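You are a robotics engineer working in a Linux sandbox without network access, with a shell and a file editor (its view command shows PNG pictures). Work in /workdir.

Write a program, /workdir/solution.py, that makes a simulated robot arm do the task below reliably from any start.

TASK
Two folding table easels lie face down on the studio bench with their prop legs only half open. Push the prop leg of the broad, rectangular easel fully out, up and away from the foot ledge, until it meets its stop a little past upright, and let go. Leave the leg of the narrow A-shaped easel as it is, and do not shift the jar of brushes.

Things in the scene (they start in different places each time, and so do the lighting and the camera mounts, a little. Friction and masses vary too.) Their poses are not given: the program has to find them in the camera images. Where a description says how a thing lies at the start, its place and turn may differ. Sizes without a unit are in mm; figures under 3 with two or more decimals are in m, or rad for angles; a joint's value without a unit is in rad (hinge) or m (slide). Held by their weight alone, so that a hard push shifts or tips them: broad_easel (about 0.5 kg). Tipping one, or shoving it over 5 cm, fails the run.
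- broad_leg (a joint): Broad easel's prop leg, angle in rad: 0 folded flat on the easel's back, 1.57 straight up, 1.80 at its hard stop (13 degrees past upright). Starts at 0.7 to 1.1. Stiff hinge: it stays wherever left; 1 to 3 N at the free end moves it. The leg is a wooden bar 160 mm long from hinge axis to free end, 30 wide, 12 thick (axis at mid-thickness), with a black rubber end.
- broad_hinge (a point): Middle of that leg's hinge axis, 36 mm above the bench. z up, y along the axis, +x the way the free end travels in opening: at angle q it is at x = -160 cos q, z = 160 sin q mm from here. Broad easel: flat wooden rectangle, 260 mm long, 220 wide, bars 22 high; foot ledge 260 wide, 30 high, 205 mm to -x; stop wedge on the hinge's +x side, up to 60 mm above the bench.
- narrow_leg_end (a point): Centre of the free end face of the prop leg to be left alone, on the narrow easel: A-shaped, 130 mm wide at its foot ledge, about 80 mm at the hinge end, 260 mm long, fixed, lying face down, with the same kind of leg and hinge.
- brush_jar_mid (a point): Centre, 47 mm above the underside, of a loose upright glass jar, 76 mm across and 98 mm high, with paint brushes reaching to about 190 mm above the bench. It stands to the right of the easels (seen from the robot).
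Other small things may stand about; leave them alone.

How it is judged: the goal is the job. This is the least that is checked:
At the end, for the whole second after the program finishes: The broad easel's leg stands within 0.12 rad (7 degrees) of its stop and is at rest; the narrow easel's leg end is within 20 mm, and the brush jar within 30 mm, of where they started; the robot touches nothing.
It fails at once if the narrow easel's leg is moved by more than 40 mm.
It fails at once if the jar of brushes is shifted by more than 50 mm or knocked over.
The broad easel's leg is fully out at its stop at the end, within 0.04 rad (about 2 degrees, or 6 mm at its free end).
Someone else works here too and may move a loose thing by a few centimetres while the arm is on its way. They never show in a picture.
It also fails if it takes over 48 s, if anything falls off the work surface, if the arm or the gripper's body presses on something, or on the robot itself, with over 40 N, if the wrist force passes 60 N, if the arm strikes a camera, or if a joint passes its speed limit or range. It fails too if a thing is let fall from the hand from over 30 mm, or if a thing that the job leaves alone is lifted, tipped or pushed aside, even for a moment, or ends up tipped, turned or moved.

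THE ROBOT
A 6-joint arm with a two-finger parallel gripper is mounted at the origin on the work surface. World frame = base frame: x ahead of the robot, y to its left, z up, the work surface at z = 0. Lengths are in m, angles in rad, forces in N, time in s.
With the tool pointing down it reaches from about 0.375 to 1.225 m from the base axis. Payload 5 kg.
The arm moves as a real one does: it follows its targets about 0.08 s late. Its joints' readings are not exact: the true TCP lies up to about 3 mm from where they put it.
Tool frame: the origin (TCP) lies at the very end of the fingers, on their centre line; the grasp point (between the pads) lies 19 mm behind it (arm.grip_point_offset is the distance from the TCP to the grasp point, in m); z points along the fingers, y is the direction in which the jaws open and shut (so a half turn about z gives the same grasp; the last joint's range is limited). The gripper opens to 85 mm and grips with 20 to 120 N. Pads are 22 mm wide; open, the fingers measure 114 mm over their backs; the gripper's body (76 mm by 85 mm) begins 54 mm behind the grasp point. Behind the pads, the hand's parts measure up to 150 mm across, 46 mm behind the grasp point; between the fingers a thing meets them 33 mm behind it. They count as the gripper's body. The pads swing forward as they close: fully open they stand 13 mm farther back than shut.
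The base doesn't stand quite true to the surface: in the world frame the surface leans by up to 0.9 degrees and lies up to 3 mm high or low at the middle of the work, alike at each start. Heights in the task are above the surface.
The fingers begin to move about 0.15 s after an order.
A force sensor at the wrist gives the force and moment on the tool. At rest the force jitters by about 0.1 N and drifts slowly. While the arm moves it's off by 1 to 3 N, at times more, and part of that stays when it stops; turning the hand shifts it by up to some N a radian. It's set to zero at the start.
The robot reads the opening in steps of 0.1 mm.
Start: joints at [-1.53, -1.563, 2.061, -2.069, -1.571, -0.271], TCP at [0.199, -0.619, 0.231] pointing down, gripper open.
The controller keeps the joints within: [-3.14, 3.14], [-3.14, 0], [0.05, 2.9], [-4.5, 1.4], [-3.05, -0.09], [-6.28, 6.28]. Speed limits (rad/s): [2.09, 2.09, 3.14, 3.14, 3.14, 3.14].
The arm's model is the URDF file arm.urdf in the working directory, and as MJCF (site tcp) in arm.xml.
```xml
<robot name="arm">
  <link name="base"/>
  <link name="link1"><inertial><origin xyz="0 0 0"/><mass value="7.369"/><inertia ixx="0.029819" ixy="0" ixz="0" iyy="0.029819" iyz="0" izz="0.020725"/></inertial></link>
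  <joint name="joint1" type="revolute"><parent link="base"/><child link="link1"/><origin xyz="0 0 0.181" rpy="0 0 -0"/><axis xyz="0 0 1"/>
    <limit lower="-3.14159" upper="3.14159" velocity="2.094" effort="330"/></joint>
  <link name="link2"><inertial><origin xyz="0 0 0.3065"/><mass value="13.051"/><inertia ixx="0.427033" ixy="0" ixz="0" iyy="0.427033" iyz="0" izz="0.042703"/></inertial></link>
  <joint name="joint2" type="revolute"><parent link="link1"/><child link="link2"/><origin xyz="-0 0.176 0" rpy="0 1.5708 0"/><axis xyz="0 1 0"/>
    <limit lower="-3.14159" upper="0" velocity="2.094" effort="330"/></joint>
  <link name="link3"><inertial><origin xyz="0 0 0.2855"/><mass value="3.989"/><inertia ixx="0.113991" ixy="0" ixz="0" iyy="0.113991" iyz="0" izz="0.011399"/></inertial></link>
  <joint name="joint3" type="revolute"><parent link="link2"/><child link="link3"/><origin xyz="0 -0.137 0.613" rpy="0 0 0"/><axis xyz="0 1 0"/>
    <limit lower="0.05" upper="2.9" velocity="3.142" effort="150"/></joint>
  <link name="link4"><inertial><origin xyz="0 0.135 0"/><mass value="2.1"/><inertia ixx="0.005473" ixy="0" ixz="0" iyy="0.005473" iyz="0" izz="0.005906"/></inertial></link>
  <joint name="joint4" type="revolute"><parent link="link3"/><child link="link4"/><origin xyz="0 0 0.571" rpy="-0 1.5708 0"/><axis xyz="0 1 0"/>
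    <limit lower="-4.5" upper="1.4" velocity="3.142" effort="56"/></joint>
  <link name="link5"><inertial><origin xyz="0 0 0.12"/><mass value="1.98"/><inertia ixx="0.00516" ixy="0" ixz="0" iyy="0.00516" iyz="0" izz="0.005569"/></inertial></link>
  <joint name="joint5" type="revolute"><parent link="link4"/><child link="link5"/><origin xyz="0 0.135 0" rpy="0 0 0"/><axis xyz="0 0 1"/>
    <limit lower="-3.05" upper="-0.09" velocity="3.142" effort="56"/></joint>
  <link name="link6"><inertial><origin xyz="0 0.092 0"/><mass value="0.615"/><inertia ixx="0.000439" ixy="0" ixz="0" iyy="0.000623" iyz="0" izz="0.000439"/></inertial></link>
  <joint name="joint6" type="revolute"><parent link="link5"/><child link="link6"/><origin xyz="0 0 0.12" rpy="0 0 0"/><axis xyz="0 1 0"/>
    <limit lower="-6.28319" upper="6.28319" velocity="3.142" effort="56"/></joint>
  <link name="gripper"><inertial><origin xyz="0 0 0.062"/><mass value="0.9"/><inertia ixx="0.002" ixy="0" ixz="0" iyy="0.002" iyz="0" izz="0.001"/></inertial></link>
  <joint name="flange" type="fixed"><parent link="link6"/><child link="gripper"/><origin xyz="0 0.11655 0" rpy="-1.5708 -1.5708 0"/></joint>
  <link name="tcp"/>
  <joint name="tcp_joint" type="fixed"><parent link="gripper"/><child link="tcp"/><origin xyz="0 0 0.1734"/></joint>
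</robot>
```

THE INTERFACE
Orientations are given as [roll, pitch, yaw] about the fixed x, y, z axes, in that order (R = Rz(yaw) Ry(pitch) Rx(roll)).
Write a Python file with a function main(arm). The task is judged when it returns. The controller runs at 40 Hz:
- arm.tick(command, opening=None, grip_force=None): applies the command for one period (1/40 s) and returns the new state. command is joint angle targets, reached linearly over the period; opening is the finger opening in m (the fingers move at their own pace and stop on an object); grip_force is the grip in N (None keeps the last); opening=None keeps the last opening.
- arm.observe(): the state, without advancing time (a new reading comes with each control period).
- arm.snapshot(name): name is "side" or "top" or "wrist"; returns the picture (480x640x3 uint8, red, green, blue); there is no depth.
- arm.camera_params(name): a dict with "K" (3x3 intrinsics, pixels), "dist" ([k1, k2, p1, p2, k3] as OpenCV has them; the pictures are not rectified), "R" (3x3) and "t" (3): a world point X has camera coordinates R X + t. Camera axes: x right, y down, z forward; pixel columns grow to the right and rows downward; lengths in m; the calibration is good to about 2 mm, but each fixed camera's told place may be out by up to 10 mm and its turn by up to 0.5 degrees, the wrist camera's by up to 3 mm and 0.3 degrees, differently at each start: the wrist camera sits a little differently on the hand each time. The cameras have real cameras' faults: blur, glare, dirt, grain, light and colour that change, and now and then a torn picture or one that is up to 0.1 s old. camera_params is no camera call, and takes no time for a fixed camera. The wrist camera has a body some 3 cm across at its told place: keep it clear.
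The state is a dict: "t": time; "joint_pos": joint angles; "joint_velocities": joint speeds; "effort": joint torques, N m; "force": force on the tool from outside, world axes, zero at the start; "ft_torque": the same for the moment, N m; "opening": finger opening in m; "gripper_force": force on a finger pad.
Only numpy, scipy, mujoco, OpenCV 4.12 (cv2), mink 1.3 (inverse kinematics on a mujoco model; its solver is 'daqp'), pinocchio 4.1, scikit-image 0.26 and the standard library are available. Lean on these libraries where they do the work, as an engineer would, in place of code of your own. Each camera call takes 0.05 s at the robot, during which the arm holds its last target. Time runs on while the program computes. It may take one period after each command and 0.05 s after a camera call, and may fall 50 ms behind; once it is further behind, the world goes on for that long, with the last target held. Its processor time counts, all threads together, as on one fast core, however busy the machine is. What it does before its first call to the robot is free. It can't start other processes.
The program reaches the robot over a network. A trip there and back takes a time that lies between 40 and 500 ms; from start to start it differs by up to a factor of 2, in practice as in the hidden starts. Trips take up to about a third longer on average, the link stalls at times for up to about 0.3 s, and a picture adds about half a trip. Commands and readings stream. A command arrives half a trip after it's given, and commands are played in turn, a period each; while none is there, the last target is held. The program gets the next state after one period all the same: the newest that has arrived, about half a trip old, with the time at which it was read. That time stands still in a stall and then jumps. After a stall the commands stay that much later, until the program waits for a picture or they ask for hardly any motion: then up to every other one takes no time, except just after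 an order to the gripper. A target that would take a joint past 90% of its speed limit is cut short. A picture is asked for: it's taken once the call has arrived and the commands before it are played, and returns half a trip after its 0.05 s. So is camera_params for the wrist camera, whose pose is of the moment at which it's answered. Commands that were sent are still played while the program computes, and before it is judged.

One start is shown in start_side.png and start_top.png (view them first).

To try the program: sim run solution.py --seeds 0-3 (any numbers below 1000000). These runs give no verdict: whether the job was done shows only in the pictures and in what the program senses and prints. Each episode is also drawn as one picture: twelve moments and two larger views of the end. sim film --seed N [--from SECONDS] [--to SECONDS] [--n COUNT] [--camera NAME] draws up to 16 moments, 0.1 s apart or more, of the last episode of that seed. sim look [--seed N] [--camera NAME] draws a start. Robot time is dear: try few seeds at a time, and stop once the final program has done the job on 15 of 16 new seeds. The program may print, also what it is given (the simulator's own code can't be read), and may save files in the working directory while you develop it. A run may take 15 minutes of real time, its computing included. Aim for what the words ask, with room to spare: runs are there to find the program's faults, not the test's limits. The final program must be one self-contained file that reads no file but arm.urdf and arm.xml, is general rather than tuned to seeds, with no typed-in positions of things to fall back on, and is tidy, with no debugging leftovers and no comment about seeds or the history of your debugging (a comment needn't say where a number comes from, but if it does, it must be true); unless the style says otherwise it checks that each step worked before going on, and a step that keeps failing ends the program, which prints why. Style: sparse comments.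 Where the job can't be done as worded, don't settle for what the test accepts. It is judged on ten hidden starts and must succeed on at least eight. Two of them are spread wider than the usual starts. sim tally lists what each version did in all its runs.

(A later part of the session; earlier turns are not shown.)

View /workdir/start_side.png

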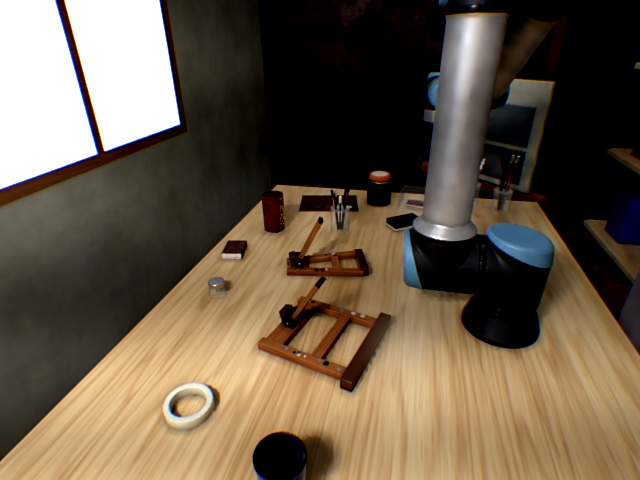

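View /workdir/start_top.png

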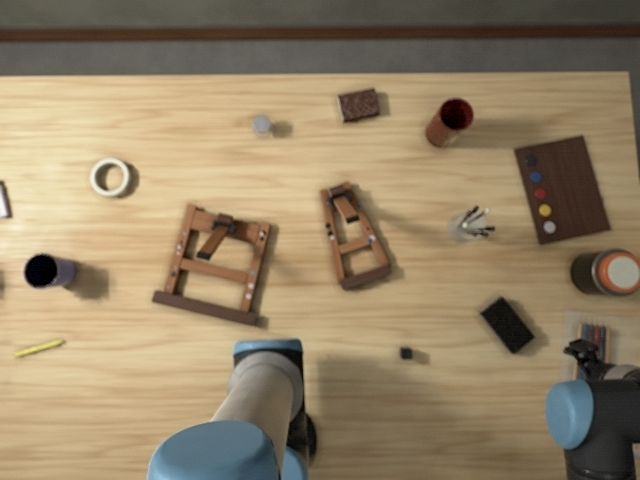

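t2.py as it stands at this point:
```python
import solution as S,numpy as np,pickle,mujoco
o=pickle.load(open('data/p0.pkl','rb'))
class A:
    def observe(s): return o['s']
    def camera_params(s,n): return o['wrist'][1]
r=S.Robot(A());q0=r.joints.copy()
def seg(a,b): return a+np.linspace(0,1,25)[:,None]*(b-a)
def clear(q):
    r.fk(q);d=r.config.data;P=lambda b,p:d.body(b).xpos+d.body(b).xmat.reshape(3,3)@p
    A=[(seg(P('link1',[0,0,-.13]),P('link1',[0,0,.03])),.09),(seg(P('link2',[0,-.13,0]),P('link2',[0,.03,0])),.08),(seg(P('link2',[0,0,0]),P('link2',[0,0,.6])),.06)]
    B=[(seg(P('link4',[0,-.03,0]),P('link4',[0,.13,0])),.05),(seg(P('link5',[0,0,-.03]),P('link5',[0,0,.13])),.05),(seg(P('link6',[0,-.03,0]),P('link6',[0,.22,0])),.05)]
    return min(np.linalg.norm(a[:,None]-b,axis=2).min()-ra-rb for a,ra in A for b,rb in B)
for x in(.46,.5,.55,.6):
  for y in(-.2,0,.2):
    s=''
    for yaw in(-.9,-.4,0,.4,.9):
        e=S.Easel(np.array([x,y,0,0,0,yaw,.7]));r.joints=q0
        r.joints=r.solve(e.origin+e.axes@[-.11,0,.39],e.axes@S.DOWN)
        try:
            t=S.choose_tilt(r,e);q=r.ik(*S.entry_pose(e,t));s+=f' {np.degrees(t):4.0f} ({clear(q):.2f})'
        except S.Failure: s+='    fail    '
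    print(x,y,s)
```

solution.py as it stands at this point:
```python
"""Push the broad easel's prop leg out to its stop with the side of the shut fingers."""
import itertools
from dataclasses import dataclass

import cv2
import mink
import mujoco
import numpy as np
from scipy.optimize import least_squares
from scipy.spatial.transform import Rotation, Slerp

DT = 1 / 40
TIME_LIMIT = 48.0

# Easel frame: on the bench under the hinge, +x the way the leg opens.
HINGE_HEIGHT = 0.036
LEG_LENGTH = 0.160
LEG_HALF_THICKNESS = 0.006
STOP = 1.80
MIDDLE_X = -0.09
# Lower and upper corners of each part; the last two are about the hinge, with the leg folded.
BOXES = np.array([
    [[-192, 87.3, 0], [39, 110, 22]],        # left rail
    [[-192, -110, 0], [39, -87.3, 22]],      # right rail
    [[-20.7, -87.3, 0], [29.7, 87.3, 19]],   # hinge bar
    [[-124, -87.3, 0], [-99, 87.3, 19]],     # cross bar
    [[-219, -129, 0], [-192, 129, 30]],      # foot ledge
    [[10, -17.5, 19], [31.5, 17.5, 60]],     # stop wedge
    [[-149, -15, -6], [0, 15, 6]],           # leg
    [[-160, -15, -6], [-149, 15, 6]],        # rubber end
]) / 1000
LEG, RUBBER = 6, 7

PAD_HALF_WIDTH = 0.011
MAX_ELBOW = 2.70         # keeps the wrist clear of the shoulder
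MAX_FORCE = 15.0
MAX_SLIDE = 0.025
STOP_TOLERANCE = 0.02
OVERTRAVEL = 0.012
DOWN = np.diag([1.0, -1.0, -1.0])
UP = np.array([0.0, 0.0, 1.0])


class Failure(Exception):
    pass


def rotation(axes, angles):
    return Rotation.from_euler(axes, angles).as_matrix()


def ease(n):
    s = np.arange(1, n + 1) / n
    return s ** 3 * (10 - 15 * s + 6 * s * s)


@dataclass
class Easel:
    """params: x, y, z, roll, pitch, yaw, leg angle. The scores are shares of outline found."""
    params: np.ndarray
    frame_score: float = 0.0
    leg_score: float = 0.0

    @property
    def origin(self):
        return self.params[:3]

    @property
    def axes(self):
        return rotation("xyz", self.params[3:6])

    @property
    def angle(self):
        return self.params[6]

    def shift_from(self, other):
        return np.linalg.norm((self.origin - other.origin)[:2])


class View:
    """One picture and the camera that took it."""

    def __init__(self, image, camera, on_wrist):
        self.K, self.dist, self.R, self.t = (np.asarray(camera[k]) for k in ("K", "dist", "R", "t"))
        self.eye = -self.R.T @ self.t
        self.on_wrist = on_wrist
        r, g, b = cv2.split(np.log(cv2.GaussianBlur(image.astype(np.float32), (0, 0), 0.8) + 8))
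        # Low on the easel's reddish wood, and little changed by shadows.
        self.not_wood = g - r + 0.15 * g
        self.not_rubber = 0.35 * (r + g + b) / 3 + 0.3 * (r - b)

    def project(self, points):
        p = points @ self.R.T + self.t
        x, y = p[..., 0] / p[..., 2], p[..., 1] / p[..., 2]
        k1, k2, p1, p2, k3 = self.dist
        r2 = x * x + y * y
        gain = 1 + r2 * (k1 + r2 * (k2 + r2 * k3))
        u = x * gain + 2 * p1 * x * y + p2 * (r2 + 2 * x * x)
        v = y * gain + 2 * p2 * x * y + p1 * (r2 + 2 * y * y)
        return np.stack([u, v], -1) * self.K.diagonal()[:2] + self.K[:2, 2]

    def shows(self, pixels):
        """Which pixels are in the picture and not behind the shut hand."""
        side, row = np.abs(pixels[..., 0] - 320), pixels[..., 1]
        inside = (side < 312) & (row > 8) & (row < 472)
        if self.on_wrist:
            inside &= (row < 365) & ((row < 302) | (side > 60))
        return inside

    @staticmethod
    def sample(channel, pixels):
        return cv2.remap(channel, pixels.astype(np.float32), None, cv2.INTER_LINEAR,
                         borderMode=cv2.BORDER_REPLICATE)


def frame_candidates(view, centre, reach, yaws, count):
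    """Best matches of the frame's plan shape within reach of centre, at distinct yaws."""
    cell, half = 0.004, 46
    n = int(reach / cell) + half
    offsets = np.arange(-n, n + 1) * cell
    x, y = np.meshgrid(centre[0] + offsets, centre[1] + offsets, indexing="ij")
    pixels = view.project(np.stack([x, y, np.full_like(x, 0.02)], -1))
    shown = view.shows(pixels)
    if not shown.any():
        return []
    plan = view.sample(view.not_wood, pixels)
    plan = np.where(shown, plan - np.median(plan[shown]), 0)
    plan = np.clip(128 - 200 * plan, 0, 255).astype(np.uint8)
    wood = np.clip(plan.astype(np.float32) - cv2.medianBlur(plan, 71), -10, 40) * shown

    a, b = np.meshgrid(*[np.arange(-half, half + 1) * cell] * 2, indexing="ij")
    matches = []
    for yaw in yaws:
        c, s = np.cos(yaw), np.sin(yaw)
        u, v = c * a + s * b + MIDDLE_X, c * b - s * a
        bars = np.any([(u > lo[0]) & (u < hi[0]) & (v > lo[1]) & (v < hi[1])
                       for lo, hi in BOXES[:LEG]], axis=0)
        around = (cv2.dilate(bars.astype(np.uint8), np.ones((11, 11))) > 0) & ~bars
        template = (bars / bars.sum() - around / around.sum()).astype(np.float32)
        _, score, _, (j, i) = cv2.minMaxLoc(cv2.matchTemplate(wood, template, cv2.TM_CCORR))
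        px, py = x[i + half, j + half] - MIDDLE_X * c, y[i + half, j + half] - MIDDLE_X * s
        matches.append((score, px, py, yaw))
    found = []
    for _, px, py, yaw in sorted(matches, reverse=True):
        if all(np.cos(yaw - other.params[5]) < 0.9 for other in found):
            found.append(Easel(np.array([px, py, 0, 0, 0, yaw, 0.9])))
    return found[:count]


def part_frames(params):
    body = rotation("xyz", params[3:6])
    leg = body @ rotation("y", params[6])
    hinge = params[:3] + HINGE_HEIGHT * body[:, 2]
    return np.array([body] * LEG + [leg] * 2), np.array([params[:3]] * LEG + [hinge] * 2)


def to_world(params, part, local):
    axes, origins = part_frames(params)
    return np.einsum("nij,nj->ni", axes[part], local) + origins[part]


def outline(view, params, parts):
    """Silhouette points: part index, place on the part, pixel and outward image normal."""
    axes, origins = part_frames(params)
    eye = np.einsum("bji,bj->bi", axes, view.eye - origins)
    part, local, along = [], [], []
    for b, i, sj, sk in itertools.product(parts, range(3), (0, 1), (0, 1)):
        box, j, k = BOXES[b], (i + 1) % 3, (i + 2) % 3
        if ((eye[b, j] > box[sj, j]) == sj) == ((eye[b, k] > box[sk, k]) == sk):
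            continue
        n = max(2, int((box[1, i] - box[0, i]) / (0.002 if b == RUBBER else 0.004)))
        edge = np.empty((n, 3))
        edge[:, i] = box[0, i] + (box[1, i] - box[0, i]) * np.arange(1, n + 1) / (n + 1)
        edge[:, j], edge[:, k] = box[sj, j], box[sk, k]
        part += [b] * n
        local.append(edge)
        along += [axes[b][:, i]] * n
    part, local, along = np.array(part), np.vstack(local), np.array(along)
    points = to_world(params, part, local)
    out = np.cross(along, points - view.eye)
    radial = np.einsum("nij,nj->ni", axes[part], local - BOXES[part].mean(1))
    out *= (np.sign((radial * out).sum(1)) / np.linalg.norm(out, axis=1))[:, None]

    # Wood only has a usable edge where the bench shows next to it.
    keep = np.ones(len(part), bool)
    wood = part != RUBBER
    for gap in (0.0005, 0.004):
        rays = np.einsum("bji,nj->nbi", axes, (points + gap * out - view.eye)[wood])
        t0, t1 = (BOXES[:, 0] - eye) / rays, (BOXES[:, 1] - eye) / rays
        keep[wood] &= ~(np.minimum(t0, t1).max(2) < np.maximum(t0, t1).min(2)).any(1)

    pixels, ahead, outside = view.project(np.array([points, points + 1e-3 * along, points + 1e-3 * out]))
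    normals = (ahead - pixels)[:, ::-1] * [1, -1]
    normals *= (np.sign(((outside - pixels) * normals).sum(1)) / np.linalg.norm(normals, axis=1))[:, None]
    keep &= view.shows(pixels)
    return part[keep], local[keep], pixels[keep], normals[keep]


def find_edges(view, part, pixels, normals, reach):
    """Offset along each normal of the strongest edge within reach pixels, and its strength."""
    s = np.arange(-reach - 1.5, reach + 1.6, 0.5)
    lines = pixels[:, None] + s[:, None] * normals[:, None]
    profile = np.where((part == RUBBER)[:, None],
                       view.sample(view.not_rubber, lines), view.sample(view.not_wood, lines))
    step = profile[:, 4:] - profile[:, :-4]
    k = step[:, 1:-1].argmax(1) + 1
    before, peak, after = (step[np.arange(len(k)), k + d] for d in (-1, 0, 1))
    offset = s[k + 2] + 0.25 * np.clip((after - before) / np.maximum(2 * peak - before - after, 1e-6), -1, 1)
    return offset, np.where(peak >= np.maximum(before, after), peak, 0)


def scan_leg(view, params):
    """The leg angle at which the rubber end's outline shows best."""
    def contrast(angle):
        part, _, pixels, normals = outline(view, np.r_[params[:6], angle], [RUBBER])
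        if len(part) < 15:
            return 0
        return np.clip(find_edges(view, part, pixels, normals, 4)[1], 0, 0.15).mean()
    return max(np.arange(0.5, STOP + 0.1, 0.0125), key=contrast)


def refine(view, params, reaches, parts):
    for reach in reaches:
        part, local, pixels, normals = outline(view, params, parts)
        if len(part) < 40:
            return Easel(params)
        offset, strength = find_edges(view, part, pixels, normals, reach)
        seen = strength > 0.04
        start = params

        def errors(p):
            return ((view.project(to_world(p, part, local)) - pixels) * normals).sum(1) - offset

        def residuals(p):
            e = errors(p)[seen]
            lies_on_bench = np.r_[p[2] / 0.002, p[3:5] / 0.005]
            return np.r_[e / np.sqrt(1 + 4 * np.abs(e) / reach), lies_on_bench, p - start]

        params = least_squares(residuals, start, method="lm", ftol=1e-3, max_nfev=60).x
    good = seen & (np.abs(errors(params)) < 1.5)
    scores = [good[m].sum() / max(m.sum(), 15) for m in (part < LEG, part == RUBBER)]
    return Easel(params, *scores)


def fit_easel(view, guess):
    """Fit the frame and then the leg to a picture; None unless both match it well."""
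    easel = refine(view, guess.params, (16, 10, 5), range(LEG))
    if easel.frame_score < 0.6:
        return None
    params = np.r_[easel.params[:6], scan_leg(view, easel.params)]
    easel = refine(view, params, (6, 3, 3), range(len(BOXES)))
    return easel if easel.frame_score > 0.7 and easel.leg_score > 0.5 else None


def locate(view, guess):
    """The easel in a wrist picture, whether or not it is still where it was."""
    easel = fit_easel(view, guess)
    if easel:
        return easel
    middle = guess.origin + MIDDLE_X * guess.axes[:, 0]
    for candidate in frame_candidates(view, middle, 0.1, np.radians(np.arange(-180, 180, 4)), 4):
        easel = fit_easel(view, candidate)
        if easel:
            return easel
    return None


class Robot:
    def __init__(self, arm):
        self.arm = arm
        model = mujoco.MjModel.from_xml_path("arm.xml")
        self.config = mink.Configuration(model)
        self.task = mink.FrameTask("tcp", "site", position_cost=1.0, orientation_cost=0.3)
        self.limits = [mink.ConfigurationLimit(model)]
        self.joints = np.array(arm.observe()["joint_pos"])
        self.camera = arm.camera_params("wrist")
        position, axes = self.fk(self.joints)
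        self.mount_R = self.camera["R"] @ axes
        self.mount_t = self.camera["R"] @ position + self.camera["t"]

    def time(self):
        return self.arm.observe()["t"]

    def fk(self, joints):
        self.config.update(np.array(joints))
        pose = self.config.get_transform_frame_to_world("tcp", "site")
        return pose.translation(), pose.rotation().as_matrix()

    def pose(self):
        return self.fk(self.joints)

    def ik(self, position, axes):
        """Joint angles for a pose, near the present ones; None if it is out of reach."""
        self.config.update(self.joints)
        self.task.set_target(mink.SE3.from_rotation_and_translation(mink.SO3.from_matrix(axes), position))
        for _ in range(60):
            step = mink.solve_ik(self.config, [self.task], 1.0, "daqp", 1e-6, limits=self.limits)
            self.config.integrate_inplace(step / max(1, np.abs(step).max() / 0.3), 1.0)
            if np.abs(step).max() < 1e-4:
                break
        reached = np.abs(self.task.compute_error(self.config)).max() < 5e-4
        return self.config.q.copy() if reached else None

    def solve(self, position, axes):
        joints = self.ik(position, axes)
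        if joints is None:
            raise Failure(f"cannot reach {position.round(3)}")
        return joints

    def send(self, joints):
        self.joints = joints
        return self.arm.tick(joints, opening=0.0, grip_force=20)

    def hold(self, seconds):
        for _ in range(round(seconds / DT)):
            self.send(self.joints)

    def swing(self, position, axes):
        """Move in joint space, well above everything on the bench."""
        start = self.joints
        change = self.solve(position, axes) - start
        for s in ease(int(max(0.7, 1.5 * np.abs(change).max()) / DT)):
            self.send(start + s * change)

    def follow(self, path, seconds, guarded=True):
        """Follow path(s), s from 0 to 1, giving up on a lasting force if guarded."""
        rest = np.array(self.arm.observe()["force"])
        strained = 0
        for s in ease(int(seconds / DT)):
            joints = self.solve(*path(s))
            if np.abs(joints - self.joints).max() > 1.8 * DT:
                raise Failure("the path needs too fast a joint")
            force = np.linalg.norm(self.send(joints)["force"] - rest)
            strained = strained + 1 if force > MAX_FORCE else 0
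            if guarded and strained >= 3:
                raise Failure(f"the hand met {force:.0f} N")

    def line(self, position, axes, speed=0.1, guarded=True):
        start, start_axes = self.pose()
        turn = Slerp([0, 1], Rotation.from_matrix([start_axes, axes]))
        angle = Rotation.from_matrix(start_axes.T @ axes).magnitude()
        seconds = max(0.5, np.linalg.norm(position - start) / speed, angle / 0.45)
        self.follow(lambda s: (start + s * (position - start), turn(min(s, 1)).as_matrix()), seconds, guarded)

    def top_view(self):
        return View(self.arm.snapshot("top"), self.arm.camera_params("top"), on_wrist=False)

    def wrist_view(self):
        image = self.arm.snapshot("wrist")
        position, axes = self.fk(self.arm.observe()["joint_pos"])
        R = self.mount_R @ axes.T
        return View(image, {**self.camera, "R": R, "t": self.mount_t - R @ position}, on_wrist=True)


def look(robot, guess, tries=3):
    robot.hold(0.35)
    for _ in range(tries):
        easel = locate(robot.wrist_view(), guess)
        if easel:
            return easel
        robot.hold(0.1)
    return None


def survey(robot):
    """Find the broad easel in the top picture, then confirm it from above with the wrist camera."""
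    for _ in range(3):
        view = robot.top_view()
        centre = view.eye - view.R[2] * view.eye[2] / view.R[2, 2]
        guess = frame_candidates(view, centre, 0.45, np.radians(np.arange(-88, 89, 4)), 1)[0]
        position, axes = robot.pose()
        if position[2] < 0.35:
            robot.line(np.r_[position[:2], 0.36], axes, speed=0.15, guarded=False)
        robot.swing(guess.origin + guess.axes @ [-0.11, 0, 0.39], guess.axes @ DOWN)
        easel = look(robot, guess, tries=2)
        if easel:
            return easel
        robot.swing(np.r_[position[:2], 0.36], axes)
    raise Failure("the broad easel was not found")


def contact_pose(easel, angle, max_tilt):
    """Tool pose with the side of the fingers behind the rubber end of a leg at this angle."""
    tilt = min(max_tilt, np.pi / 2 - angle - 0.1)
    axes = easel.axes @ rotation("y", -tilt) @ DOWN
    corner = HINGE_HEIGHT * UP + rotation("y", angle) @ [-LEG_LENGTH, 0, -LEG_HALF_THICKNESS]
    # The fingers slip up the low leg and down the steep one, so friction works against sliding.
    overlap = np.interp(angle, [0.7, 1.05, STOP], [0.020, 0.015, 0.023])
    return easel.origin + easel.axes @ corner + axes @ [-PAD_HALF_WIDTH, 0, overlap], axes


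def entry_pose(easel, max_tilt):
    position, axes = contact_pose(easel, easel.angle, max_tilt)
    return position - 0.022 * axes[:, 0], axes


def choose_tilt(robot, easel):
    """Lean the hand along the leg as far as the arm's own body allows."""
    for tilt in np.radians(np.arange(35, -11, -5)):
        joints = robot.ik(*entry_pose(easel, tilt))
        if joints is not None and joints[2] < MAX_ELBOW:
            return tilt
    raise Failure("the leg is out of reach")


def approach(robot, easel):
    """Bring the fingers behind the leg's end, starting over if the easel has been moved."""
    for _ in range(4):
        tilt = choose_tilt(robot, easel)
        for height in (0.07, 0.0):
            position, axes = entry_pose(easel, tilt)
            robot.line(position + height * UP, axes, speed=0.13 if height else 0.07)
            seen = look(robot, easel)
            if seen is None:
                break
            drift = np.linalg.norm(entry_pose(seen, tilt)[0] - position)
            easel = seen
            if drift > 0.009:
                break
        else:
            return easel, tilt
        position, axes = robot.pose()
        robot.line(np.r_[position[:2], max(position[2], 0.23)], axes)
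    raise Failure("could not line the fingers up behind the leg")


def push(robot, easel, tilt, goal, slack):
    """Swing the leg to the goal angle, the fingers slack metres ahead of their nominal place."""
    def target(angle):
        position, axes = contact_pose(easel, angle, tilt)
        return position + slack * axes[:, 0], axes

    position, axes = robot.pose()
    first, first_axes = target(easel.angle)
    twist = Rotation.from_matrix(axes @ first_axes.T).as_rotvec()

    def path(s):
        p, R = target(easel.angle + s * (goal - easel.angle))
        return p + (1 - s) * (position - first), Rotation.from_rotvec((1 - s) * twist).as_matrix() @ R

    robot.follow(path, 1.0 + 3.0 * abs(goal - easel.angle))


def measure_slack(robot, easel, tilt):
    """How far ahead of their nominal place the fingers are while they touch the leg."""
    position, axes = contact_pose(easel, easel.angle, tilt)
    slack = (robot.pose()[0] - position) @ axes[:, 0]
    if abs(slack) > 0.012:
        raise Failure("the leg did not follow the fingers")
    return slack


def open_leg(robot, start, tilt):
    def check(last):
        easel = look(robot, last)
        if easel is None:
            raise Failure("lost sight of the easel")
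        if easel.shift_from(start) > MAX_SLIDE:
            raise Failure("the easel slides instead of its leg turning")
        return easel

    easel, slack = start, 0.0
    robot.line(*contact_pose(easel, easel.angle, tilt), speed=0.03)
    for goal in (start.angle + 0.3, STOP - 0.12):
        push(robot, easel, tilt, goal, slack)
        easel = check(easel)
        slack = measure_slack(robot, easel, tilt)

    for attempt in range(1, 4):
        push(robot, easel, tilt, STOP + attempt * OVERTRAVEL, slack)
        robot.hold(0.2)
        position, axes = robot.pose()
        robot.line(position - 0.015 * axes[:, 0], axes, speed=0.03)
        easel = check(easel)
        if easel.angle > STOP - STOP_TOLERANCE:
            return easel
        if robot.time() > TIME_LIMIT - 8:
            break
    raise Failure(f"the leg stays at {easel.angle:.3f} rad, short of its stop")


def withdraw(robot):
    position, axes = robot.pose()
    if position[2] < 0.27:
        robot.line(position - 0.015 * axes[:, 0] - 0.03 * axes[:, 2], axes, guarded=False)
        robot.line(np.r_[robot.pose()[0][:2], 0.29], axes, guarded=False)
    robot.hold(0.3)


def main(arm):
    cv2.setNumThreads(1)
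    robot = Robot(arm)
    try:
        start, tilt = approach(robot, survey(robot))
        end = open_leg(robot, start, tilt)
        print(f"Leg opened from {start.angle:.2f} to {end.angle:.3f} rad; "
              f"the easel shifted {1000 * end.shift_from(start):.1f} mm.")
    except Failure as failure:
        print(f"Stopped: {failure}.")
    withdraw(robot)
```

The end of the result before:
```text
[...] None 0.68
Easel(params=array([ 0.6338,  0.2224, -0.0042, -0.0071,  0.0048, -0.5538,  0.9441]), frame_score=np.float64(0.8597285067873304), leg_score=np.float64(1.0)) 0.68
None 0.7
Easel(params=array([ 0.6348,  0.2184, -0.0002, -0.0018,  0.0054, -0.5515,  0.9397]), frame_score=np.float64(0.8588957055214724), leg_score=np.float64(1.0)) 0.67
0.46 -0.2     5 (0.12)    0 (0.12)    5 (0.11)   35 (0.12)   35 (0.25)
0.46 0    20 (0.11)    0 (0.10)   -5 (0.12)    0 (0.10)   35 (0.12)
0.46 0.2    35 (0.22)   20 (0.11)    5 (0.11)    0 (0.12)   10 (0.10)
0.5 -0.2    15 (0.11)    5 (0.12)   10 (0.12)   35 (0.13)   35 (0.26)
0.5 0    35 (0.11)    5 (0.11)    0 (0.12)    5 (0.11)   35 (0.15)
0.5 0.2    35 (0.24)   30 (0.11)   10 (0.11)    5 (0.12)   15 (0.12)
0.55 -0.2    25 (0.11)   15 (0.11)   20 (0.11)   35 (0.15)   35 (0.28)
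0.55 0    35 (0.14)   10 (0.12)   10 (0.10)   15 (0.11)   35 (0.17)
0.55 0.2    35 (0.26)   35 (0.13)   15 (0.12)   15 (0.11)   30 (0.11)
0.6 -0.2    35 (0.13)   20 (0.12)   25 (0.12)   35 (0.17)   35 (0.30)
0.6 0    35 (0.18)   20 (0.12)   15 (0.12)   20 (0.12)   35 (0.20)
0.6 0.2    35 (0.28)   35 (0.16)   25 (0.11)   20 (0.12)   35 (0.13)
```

```bash
cd /workdir; sed -i 's/easel.leg_score > 0.5/easel.leg_score > 0.75/; s/^MAX_ELBOW = 2.70/MAX_ELBOW = 2.77/' solution.py
cat > hook.py <<'E'

import pickle
LOG=dict(views=[],ticks=[])
_locate=locate; _main=main; _send=Robot.send; _vi=View.__init__; _ms=measure_slack; _ct=choose_tilt
def vi(s,image,camera,on_wrist):
    _vi(s,image,camera,on_wrist); s.raw=(image,camera,on_wrist)
    if not on_wrist: LOG['top']=s.raw
View.__init__=vi
def locate(view,guess):
    e=_locate(view,guess); t=ARM.observe()['t']
    LOG['views'].append((t,view.raw,guess.params,None if e is None else e.params))
    print('%.1f'%t, None if e is None else '%s %.2f %.2f'%(' '.join('%.4f'%x for x in e.params),e.frame_score,e.leg_score))
    return e
def send(s,j):
    st=_send(s,j); LOG['ticks'].append(np.r_[st['t'],st['force'],st['ft_torque'],st['joint_pos']]); return st
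Robot.send=send
def measure_slack(*a):
    x=_ms(*a); print('slack %.1f'%(x*1000)); return x
def choose_tilt(*a):
    x=_ct(*a); print('tilt %.0f'%np.degrees(x)); return x
def main(arm):
    global ARM; ARM=arm
    try: _main(arm)
    finally:
        g=LOG['views'][0][2]; n='data/r_%d_%d.pkl'%(g[0]*1000,g[1]*1000); print(n); pickle.dump(LOG,open(n,'wb'))
E
cat > show.py <<'E'
import sys,pickle,cv2,numpy as np,solution as S
L=pickle.load(open(sys.argv[1],'rb'));o=[]
for t,raw,g,p in L['views'][:11]:
    im=raw[0][...,::-1].copy()
    for x in S.outline(S.View(*raw),g if p is None else p,range(8))[2]: cv2.circle(im,tuple(np.round(x).astype(int)),1,(0,0,255) if p is None else (255,0,255),-1)
    cv2.putText(im,'%.1f'%t,(5,25),0,.8,(0,255,255),2);o.append(im)
T=np.array(L['ticks']);im=np.full((480,640,3),255,'u1');yaw=L['views'][0][2][5]
F=T[:,1:4]@S.rotation('z',yaw);m=T[:,0]>L['views'][1][0];t=T[m,0];F=F[m]-F[m][0];X=(t-t[0])/(t[-1]-t[0])*639
for k in range(-8,9,2):cv2.line(im,(0,240-k*28),(640,240-k*28),(200,200,200))
for v in L['views']:x=int((v[0]-t[0])/(t[-1]-t[0])*639);cv2.line(im,(x,0),(x,480),(200,200,200))
for i,c in enumerate([(0,0,255),(0,160,0),(255,0,0)]):cv2.polylines(im,[np.c_[X,240-28*F[:,i]].astype('i4')],False,c)
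o.append(im)
while len(o)%3:o.append(im*0)
cv2.imwrite(sys.argv[2] if len(sys.argv)>2 else 'm.png',np.vstack([np.hstack(o[i:i+3]) for i in range(0,len(o),3)]))
E
cat solution.py hook.py > dbg.py; sim run dbg.py --seeds 1; python show.py $(ls -t data/r_*|head -1)
```

View /workdir/m.png

```text
seed 1: ran (23.4 s, 2.18 s of it while the program computed)
  peaks (forces smoothed over 0.04 s; joint_speed as a share of its limit): {'wrist_N': 4.22, 'joint_speed': 0.4}
  printed:
    3.9 0.5197 -0.2254 -0.0010 0.0086 -0.0028 0.4980 0.7335 0.83 1.00
    tilt 35
    6.4 0.5221 -0.2218 -0.0037 0.0165 0.0049 0.5010 0.7010 0.78 1.00
    8.2 0.5228 -0.2219 -0.0032 0.0171 0.0042 0.5002 0.7050 0.79 0.87
    11.6 0.5212 -0.2229 -0.0028 0.0141 0.0018 0.4982 1.0050 0.85 0.78
    slack 1.9
    15.4 0.5207 -0.2248 -0.0006 0.0072 0.0048 0.4987 1.6876 0.81 0.80
    slack 2.2
    18.5 None
    19.4 None
    20.2 None
    Stopped: lost sight of the easel.
    data/r_517_-207.pkl
seed 1 drawn, picture: /workdir/pics/film_5_1.png
1 run
```

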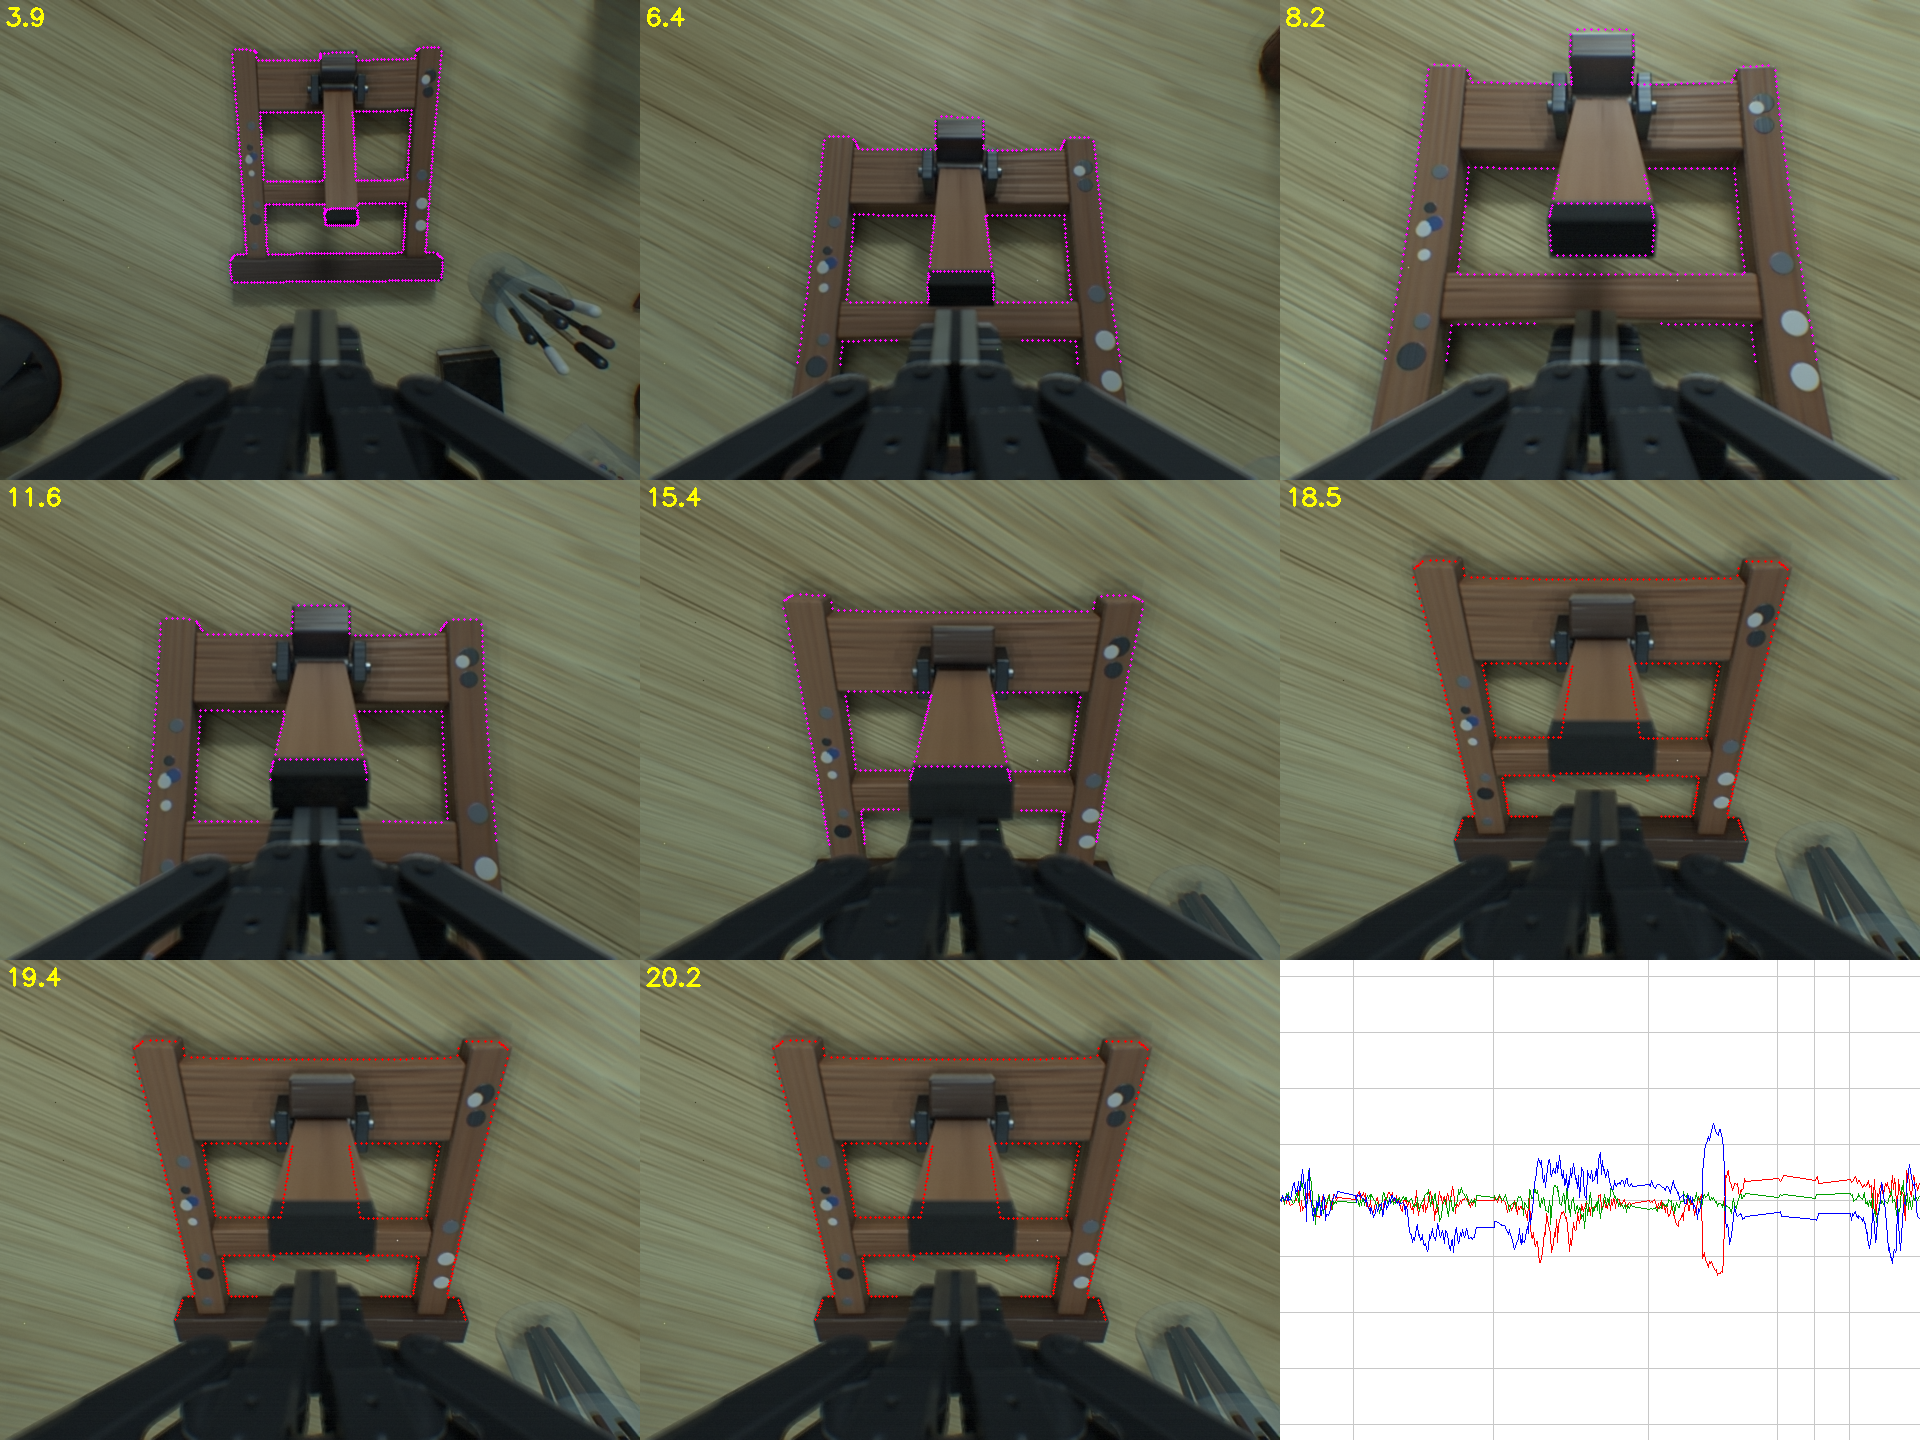

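```bash
cd /workdir; cat > t3.py <<'E'
import solution as S,pickle,numpy as np,cv2
np.set_printoptions(precision=3,suppress=True,linewidth=170)
L=pickle.load(open('data/r_517_-207.pkl','rb'))
t,raw,g,p=L['views'][5];v=S.View(*raw)
e=S.refine(v,g,(16,10,5),range(6));print(e);q=S.scan_leg(v,e.params);print(q)
e=S.refine(v,np.r_[e.params[:6],q],(6,3,3),range(8));print(e)
pa,_,px,n=S.outline(v,e.params,[7]);print(np.c_[px,np.array(S.find_edges(v,pa,px,n,4)).T])
a=[cv2.normalize(x[200:330,230:410],None,0,255,cv2.NORM_MINMAX).astype('u1') for x in(v.not_rubber,v.not_wood)]
im=cv2.resize(np.hstack([raw[0][200:330,230:410,::-1]*2]+[cv2.merge([x]*3) for x in a]),None,fx=3,fy=3)
for x in px:cv2.circle(im,tuple(np.round((x-[230,200]+.5)*3-.5).astype(int)),1,(255,0,255),-1)
cv2.imwrite('m.png',im)
E
python t3.py
```

View /workdir/m.png

```text
Easel(params=array([ 0.523, -0.224, -0.001,  0.003,  0.013,  0.499,  1.688]), frame_score=np.float64(0.8431952662721893), leg_score=np.float64(0.0))
1.7874999999999954
Easel(params=array([ 0.523, -0.224, -0.   ,  0.006,  0.01 ,  0.498,  1.793]), frame_score=np.float64(0.8696883852691218), leg_score=np.float64(0.6538461538461539))
[[372.398 253.195   1.617   0.128]
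 [371.724 250.748   3.44    0.131]
 [371.069 248.365   2.182   0.141]
 [370.431 246.043   1.667   0.151]
 [369.81  243.78    2.345   0.143]
 [268.963 252.927   0.968   0.15 ]
 [269.664 250.483   0.705   0.148]
 [270.347 248.104   0.586   0.152]
 [271.012 245.786   0.608   0.153]
 [271.659 243.527   0.631   0.162]
 [364.838 292.818   1.596   0.155]
 [358.5   292.783   1.407   0.168]
 [352.17  292.751   1.464   0.147]
 [345.846 292.722   1.239   0.14 ]
 [339.528 292.696   1.424   0.151]
 [333.213 292.673   1.4     0.16 ]
 [326.901 292.652   1.373   0.147]
 [320.59  292.634   1.465   0.159]
 [314.279 292.619   1.498   0.163]
 [307.967 292.607   1.541   0.166]
 [301.652 292.597   1.595   0.161]
 [295.334 292.59    1.526   0.152]
 [289.01  292.586   1.668   0.172]
 [282.68  292.585   1.584   0.168]
 [276.343 292.586   1.446   0.174]
 [363.128 241.564   0.162   0.16 ]
 [357.059 241.552   0.266   0.157]
 [350.997 241.54    0.315   0.157]
 [344.94  241.527   0.259   0.159]
 [338.888 241.513   0.277   0.157]
 [332.839 241.499   0.36    0.153]
 [326.792 241.484   0.37    0.159]
 [320.746 241.469   0.355   0.156]
 [314.701 241.453   0.31    0.163]
 [308.654 241.436   0.361   0.16 ]
 [302.606 241.419   0.37    0.157]
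 [296.553 241.402   0.357   0.162]
 [290.497 241.383   0.422   0.166]
 [284.435 241.364   0.34    0.158]
 [278.366 241.345   0.372   0.16 ]
 [371.441 287.703   1.685   0.146]
 [371.703 282.502   2.53    0.15 ]
 [371.97  277.251   2.779   0.143]
 [372.242 271.947   1.909   0.148]
 [372.519 266.59    1.693   0.139]
 [372.802 261.178   2.511   0.153]
 [269.76  287.438   0.745   0.126]
 [269.519 282.236   0.713   0.145]
 [269.274 276.983   0.747   0.164]
 [269.023 271.679   0.828   0.19 ]
 [268.768 266.321   0.57    0.149]
 [268.507 260.908   0.63    0.144]]
```

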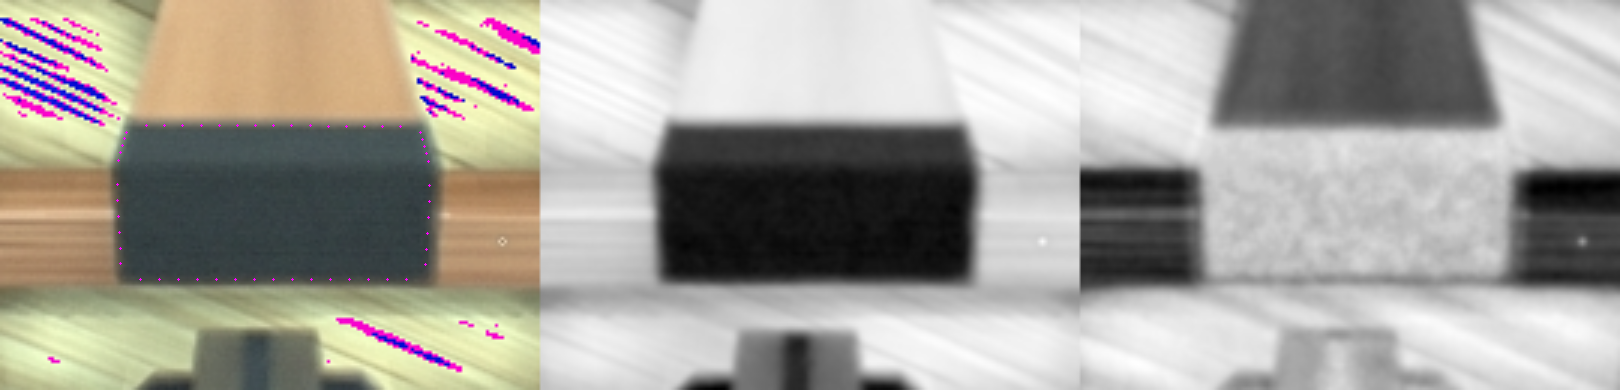

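```bash
cd /workdir; python - <<'E'
s=open('solution.py').read()
def rep(a,b):
    global s
    assert a in s,a
    s=s.replace(a,b)
rep("[[-160, -15, -6], [-149, 15, 6]],        # rubber end","[[-160, -15.4, -6.3], [-149, 15.4, 6.3]],  # rubber end")
rep("""    good = seen & (np.abs(errors(params)) < 1.5)
""","""    depth = (to_world(params, part, local) - view.eye) @ view.R[2]
    good = seen & (np.abs(errors(params)) < np.maximum(1.5, 0.0012 * view.K[0, 0] / depth))
""")
rep("""    for _ in range(tries):
        easel = locate""","""    for _ in range(tries):
        if robot.time() > TIME_LIMIT - 6:
            raise Failure("out of time")
        easel = locate""")
a=s.index("def approach");b=s.index("def withdraw")
s=s[:a]+'''def approach(robot, easel):
    """Bring the fingers behind the leg's end, starting over if the easel has been moved."""
    for _ in range(4):
        tilt = choose_tilt(robot, easel)
        for height, speed in ((0.07, 0.13), (0.0, 0.07)):
            position, axes = entry_pose(easel, tilt)
            robot.line(position + height * UP, axes, speed)
            seen = look(robot, easel)
            easel = seen or easel
            if not seen or np.linalg.norm(entry_pose(easel, tilt)[0] - position) > 0.009:
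                break
        else:
            return easel, tilt
        if not height:
            withdraw(robot)
    raise Failure("could not line the fingers up behind the leg")


def push(robot, easel, tilt, goal, lead):
    """Swing the leg to the goal angle and back off. Returns where the push ended."""
    def path(s):
        position, axes = contact_pose(easel, easel.angle + s * (goal - easel.angle), tilt)
        return position + lead * axes[:, 0], axes

    robot.line(*path(0), speed=0.03)
    robot.follow(path, 1.0 + 3.0 * abs(goal - easel.angle))
    robot.hold(0.2)
    position, axes = robot.pose()
    robot.line(position - 0.02 * axes[:, 0], axes, speed=0.04)
    return position


def open_leg(robot, start, tilt):
    """Push in stages; after each, measure the leg and how far the fingers must lead the model."""
    easel, lead = start, 0.0
    goals = [start.angle + 0.3, STOP - 0.12] + [STOP + n * OVERTRAVEL for n in (1, 2, 3)]
    for goal in goals:
        reached = push(robot, easel, tilt, goal, lead)
        easel = look(robot, easel)
        if easel is None:
            raise Failure("lost sight of the easel")
        if easel.shift_from(start) > MAX_SLIDE:
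            raise Failure("the easel slides instead of its leg turning")
        if goal > STOP:
            if easel.angle > STOP - STOP_TOLERANCE:
                return easel
            continue
        position, axes = contact_pose(easel, easel.angle, tilt)
        lead = (reached - position) @ axes[:, 0]
        if abs(lead) > 0.012:
            raise Failure("the leg did not follow the fingers")
    raise Failure(f"the leg stays at {easel.angle:.3f} rad, short of its stop")


'''+s[b:]
open('solution.py','w').write(s)
h=open('hook.py').read()
h=h.replace("_ms=measure_slack","_ms=push").replace("""def measure_slack(*a):
    x=_ms(*a); print('slack %.1f'%(x*1000)); return x""","""def push(*a):
    print('push to %.3f lead %.1f'%(a[3],a[4]*1000)); return _ms(*a)""")
open('hook.py','w').write(h)
t=open('t2.py').read();t=t[:t.index('for x in(')]+'''
Q=[]
A.tick=lambda s,j,**k:(Q.append(j),o['s'])[1]
for x in(.46,.52,.6,.76):
  for y in(-.35,-.15,0,.3):
    s=''
    for yaw in(-1.1,-.5,0,.5,1.1):
        e=S.Easel(np.array([x,y,0,0,0,yaw,.7]));r.joints=q0;Q.clear()
        try:
            p,R=r.pose();r.line(np.r_[p[:2],.36],R,.15);r.swing(e.origin+e.axes@[-.11,0,.39],e.axes@S.DOWN);n=len(Q)
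            zmin=min(r.fk(q)[0][2] for q in Q[40::4])
            t=S.choose_tilt(r,e)
            for h,v in((.07,.13),(0,.07)):p,R=S.entry_pose(e,t);r.line(p+h*S.UP,R,v)
            for g in(1,1.68,1.81):S.push(r,e,t,g,0);e.params[6]=g
            S.withdraw(r)
            s+=f' | {np.degrees(t):3.0f} c{min(clear(q) for q in Q[::12]):.2f} v{np.abs(np.diff(Q[n:],axis=0)).max()*40:.1f} z{zmin:.2f}'
        except S.Failure as f: s+=' | '+str(f)
    print(x,y,s)
'''
open('t2.py','w').write(t)
E
python t2.py; cat solution.py hook.py > dbg.py; sim run dbg.py --seeds 11-12
```

```text
0.46 -0.35  |  25 c0.08 v1.1 z0.36 |  20 c0.08 v0.7 z0.37 |  35 c0.11 v0.7 z0.36 |  35 c0.25 v0.6 z0.36 |  35 c0.29 v0.4 z0.36
0.46 -0.15  |  30 c0.07 v1.0 z0.36 |   5 c0.08 v0.5 z0.36 |  10 c0.07 v0.5 z0.36 |  35 c0.11 v0.7 z0.36 |  35 c0.25 v0.5 z0.36
0.46 0  |  35 c0.14 v0.9 z0.36 |  10 c0.06 v0.6 z0.36 |   5 c0.07 v0.5 z0.36 |  15 c0.06 v0.5 z0.36 |  35 c0.18 v0.6 z0.36
0.46 0.3  |  35 c0.29 v0.6 z0.36 |  35 c0.19 v0.9 z0.36 |  30 c0.06 v1.2 z0.36 |  15 c0.07 v0.7 z0.36 |  30 c0.07 v0.6 z0.36
0.52 -0.35  |  35 c0.10 v1.4 z0.36 |  25 c0.09 v0.9 z0.36 |  35 c0.13 v0.7 z0.36 |  35 c0.26 v0.6 z0.36 |  35 c0.33 v0.5 z0.36
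0.52 -0.15  |  35 c0.11 v1.2 z0.36 |  15 c0.07 v0.7 z0.36 |  20 c0.06 v0.6 z0.36 |  35 c0.13 v0.7 z0.36 |  35 c0.28 v0.5 z0.36
0.52 0  |  35 c0.18 v0.9 z0.36 |  20 c0.06 v0.9 z0.36 |  10 c0.08 v0.5 z0.36 |  25 c0.07 v0.6 z0.36 |  35 c0.21 v0.6 z0.36
0.52 0.3  |  35 c0.32 v0.7 z0.36 |  35 c0.21 v1.0 z0.36 |  35 c0.08 v1.4 z0.36 |  20 c0.09 v0.8 z0.36 |  35 c0.11 v0.7 z0.36
0.6 -0.35  |  35 c0.18 v1.4 z0.36 |  35 c0.10 v1.3 z0.36 |  35 c0.16 v0.9 z0.36 |  35 c0.29 v0.7 z0.36 |  35 c0.36 v0.5 z0.36
0.6 -0.15  |  35 c0.18 v1.1 z0.36 |  30 c0.06 v1.2 z0.36 |  30 c0.07 v0.9 z0.36 |  35 c0.17 v0.7 z0.36 |  35 c0.31 v0.6 z0.36
0.6 0  |  35 c0.23 v0.9 z0.36 |  35 c0.07 v1.4 z0.36 |  20 c0.09 v0.8 z0.36 |  35 c0.09 v0.7 z0.36 |  35 c0.25 v0.6 z0.36
0.6 0.3  |  35 c0.36 v0.7 z0.36 |  35 c0.25 v1.0 z0.36 |  35 c0.14 v1.4 z0.36 |  35 c0.08 v1.3 z0.36 |  35 c0.17 v0.7 z0.36
0.76 -0.35  |  35 c0.31 v1.3 z0.36 |  35 c0.24 v1.4 z0.36 |  35 c0.26 v1.1 z0.36 |  35 c0.35 v0.7 z0.36 |  35 c0.36 v0.6 z0.36
0.76 -0.15  |  35 c0.31 v1.1 z0.36 |  35 c0.21 v1.5 z0.36 |  35 c0.19 v1.3 z0.36 |  35 c0.26 v0.8 z0.36 |  35 c0.36 v0.6 z0.36
0.76 0  |  35 c0.34 v0.9 z0.36 |  35 c0.22 v1.4 z0.36 |  35 c0.17 v1.4 z0.36 |  35 c0.21 v1.0 z0.36 |  35 c0.34 v0.7 z0.36
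0.76 0.3  |  35 c0.36 v0.7 z0.36 |  35 c0.33 v1.1 z0.36 |  35 c0.25 v1.4 z0.36 |  35 c0.22 v1.3 z0.36 |  35 c0.30 v0.8 z0.36
seed 11: ran (23.79 s, 0.59 s of it while the program computed)
  peaks (forces smoothed over 0.04 s; joint_speed as a share of its limit): {'wrist_N': 7.88, 'joint_speed': 0.59}
  printed:
    4.7 0.6326 0.2175 0.0027 -0.0069 0.0028 -0.5482 0.9477 0.85 1.00
    tilt 35
    6.9 0.6343 0.2192 -0.0005 -0.0008 0.0023 -0.5498 0.9440 0.84 1.00
    8.7 0.6344 0.2192 -0.0001 -0.0009 0.0023 -0.5499 0.9435 0.85 1.00
    push to 1.244 lead 0.0
    12.8 0.6333 0.2199 0.0005 -0.0041 0.0003 -0.5501 1.2350 0.93 1.00
    push to 1.680 lead 2.7
    17.2 0.6323 0.2205 0.0014 -0.0080 0.0105 -0.5464 1.6735 0.86 0.98
    push to 1.812 lead 3.1
    20.7 0.6337 0.2195 0.0014 -0.0093 0.0098 -0.5456 1.7941 0.91 0.96
    Leg opened from 0.94 to 1.794 rad; the easel shifted 0.7 mm.
    data/r_618_205.pkl
seed 12: ran (22.29 s, 0.76 s of it while the program computed)
  peaks (forces smoothed over 0.04 s; joint_speed as a share of its limit): {'wrist_N': 6.46, 'joint_speed': 0.6}
  printed:
    3.4 0.5270 -0.1234 0.0015 0.0045 0.0023 -0.0117 1.0553 0.91 1.00
    tilt 35
    5.6 0.5272 -0.1211 -0.0001 0.0131 0.0040 -0.0100 1.0479 0.90 1.00
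    7.5 0.5278 -0.1212 -0.0001 0.0126 0.0097 -0.0113 1.0392 0.91 0.90
    push to 1.339 lead 0.0
    11.6 0.5278 -0.1220 0.0006 0.0080 0.0071 -0.0127 1.3465 0.91 1.00
    push to 1.680 lead -0.6
    15.8 0.5280 -0.1227 0.0009 0.0023 0.0124 -0.0132 1.6723 0.90 1.00
    push to 1.812 lead -0.6
    19.3 0.5305 -0.1230 0.0009 0.0005 0.0115 -0.0120 1.7950 0.95 1.00
    Leg opened from 1.04 to 1.795 rad; the easel shifted 3.2 mm.
    data/r_530_-113.pkl
seed 11 drawn, picture: /workdir/pics/film_7_11.png
seed 12 drawn, picture: /workdir/pics/film_7_12.png
2 run
```

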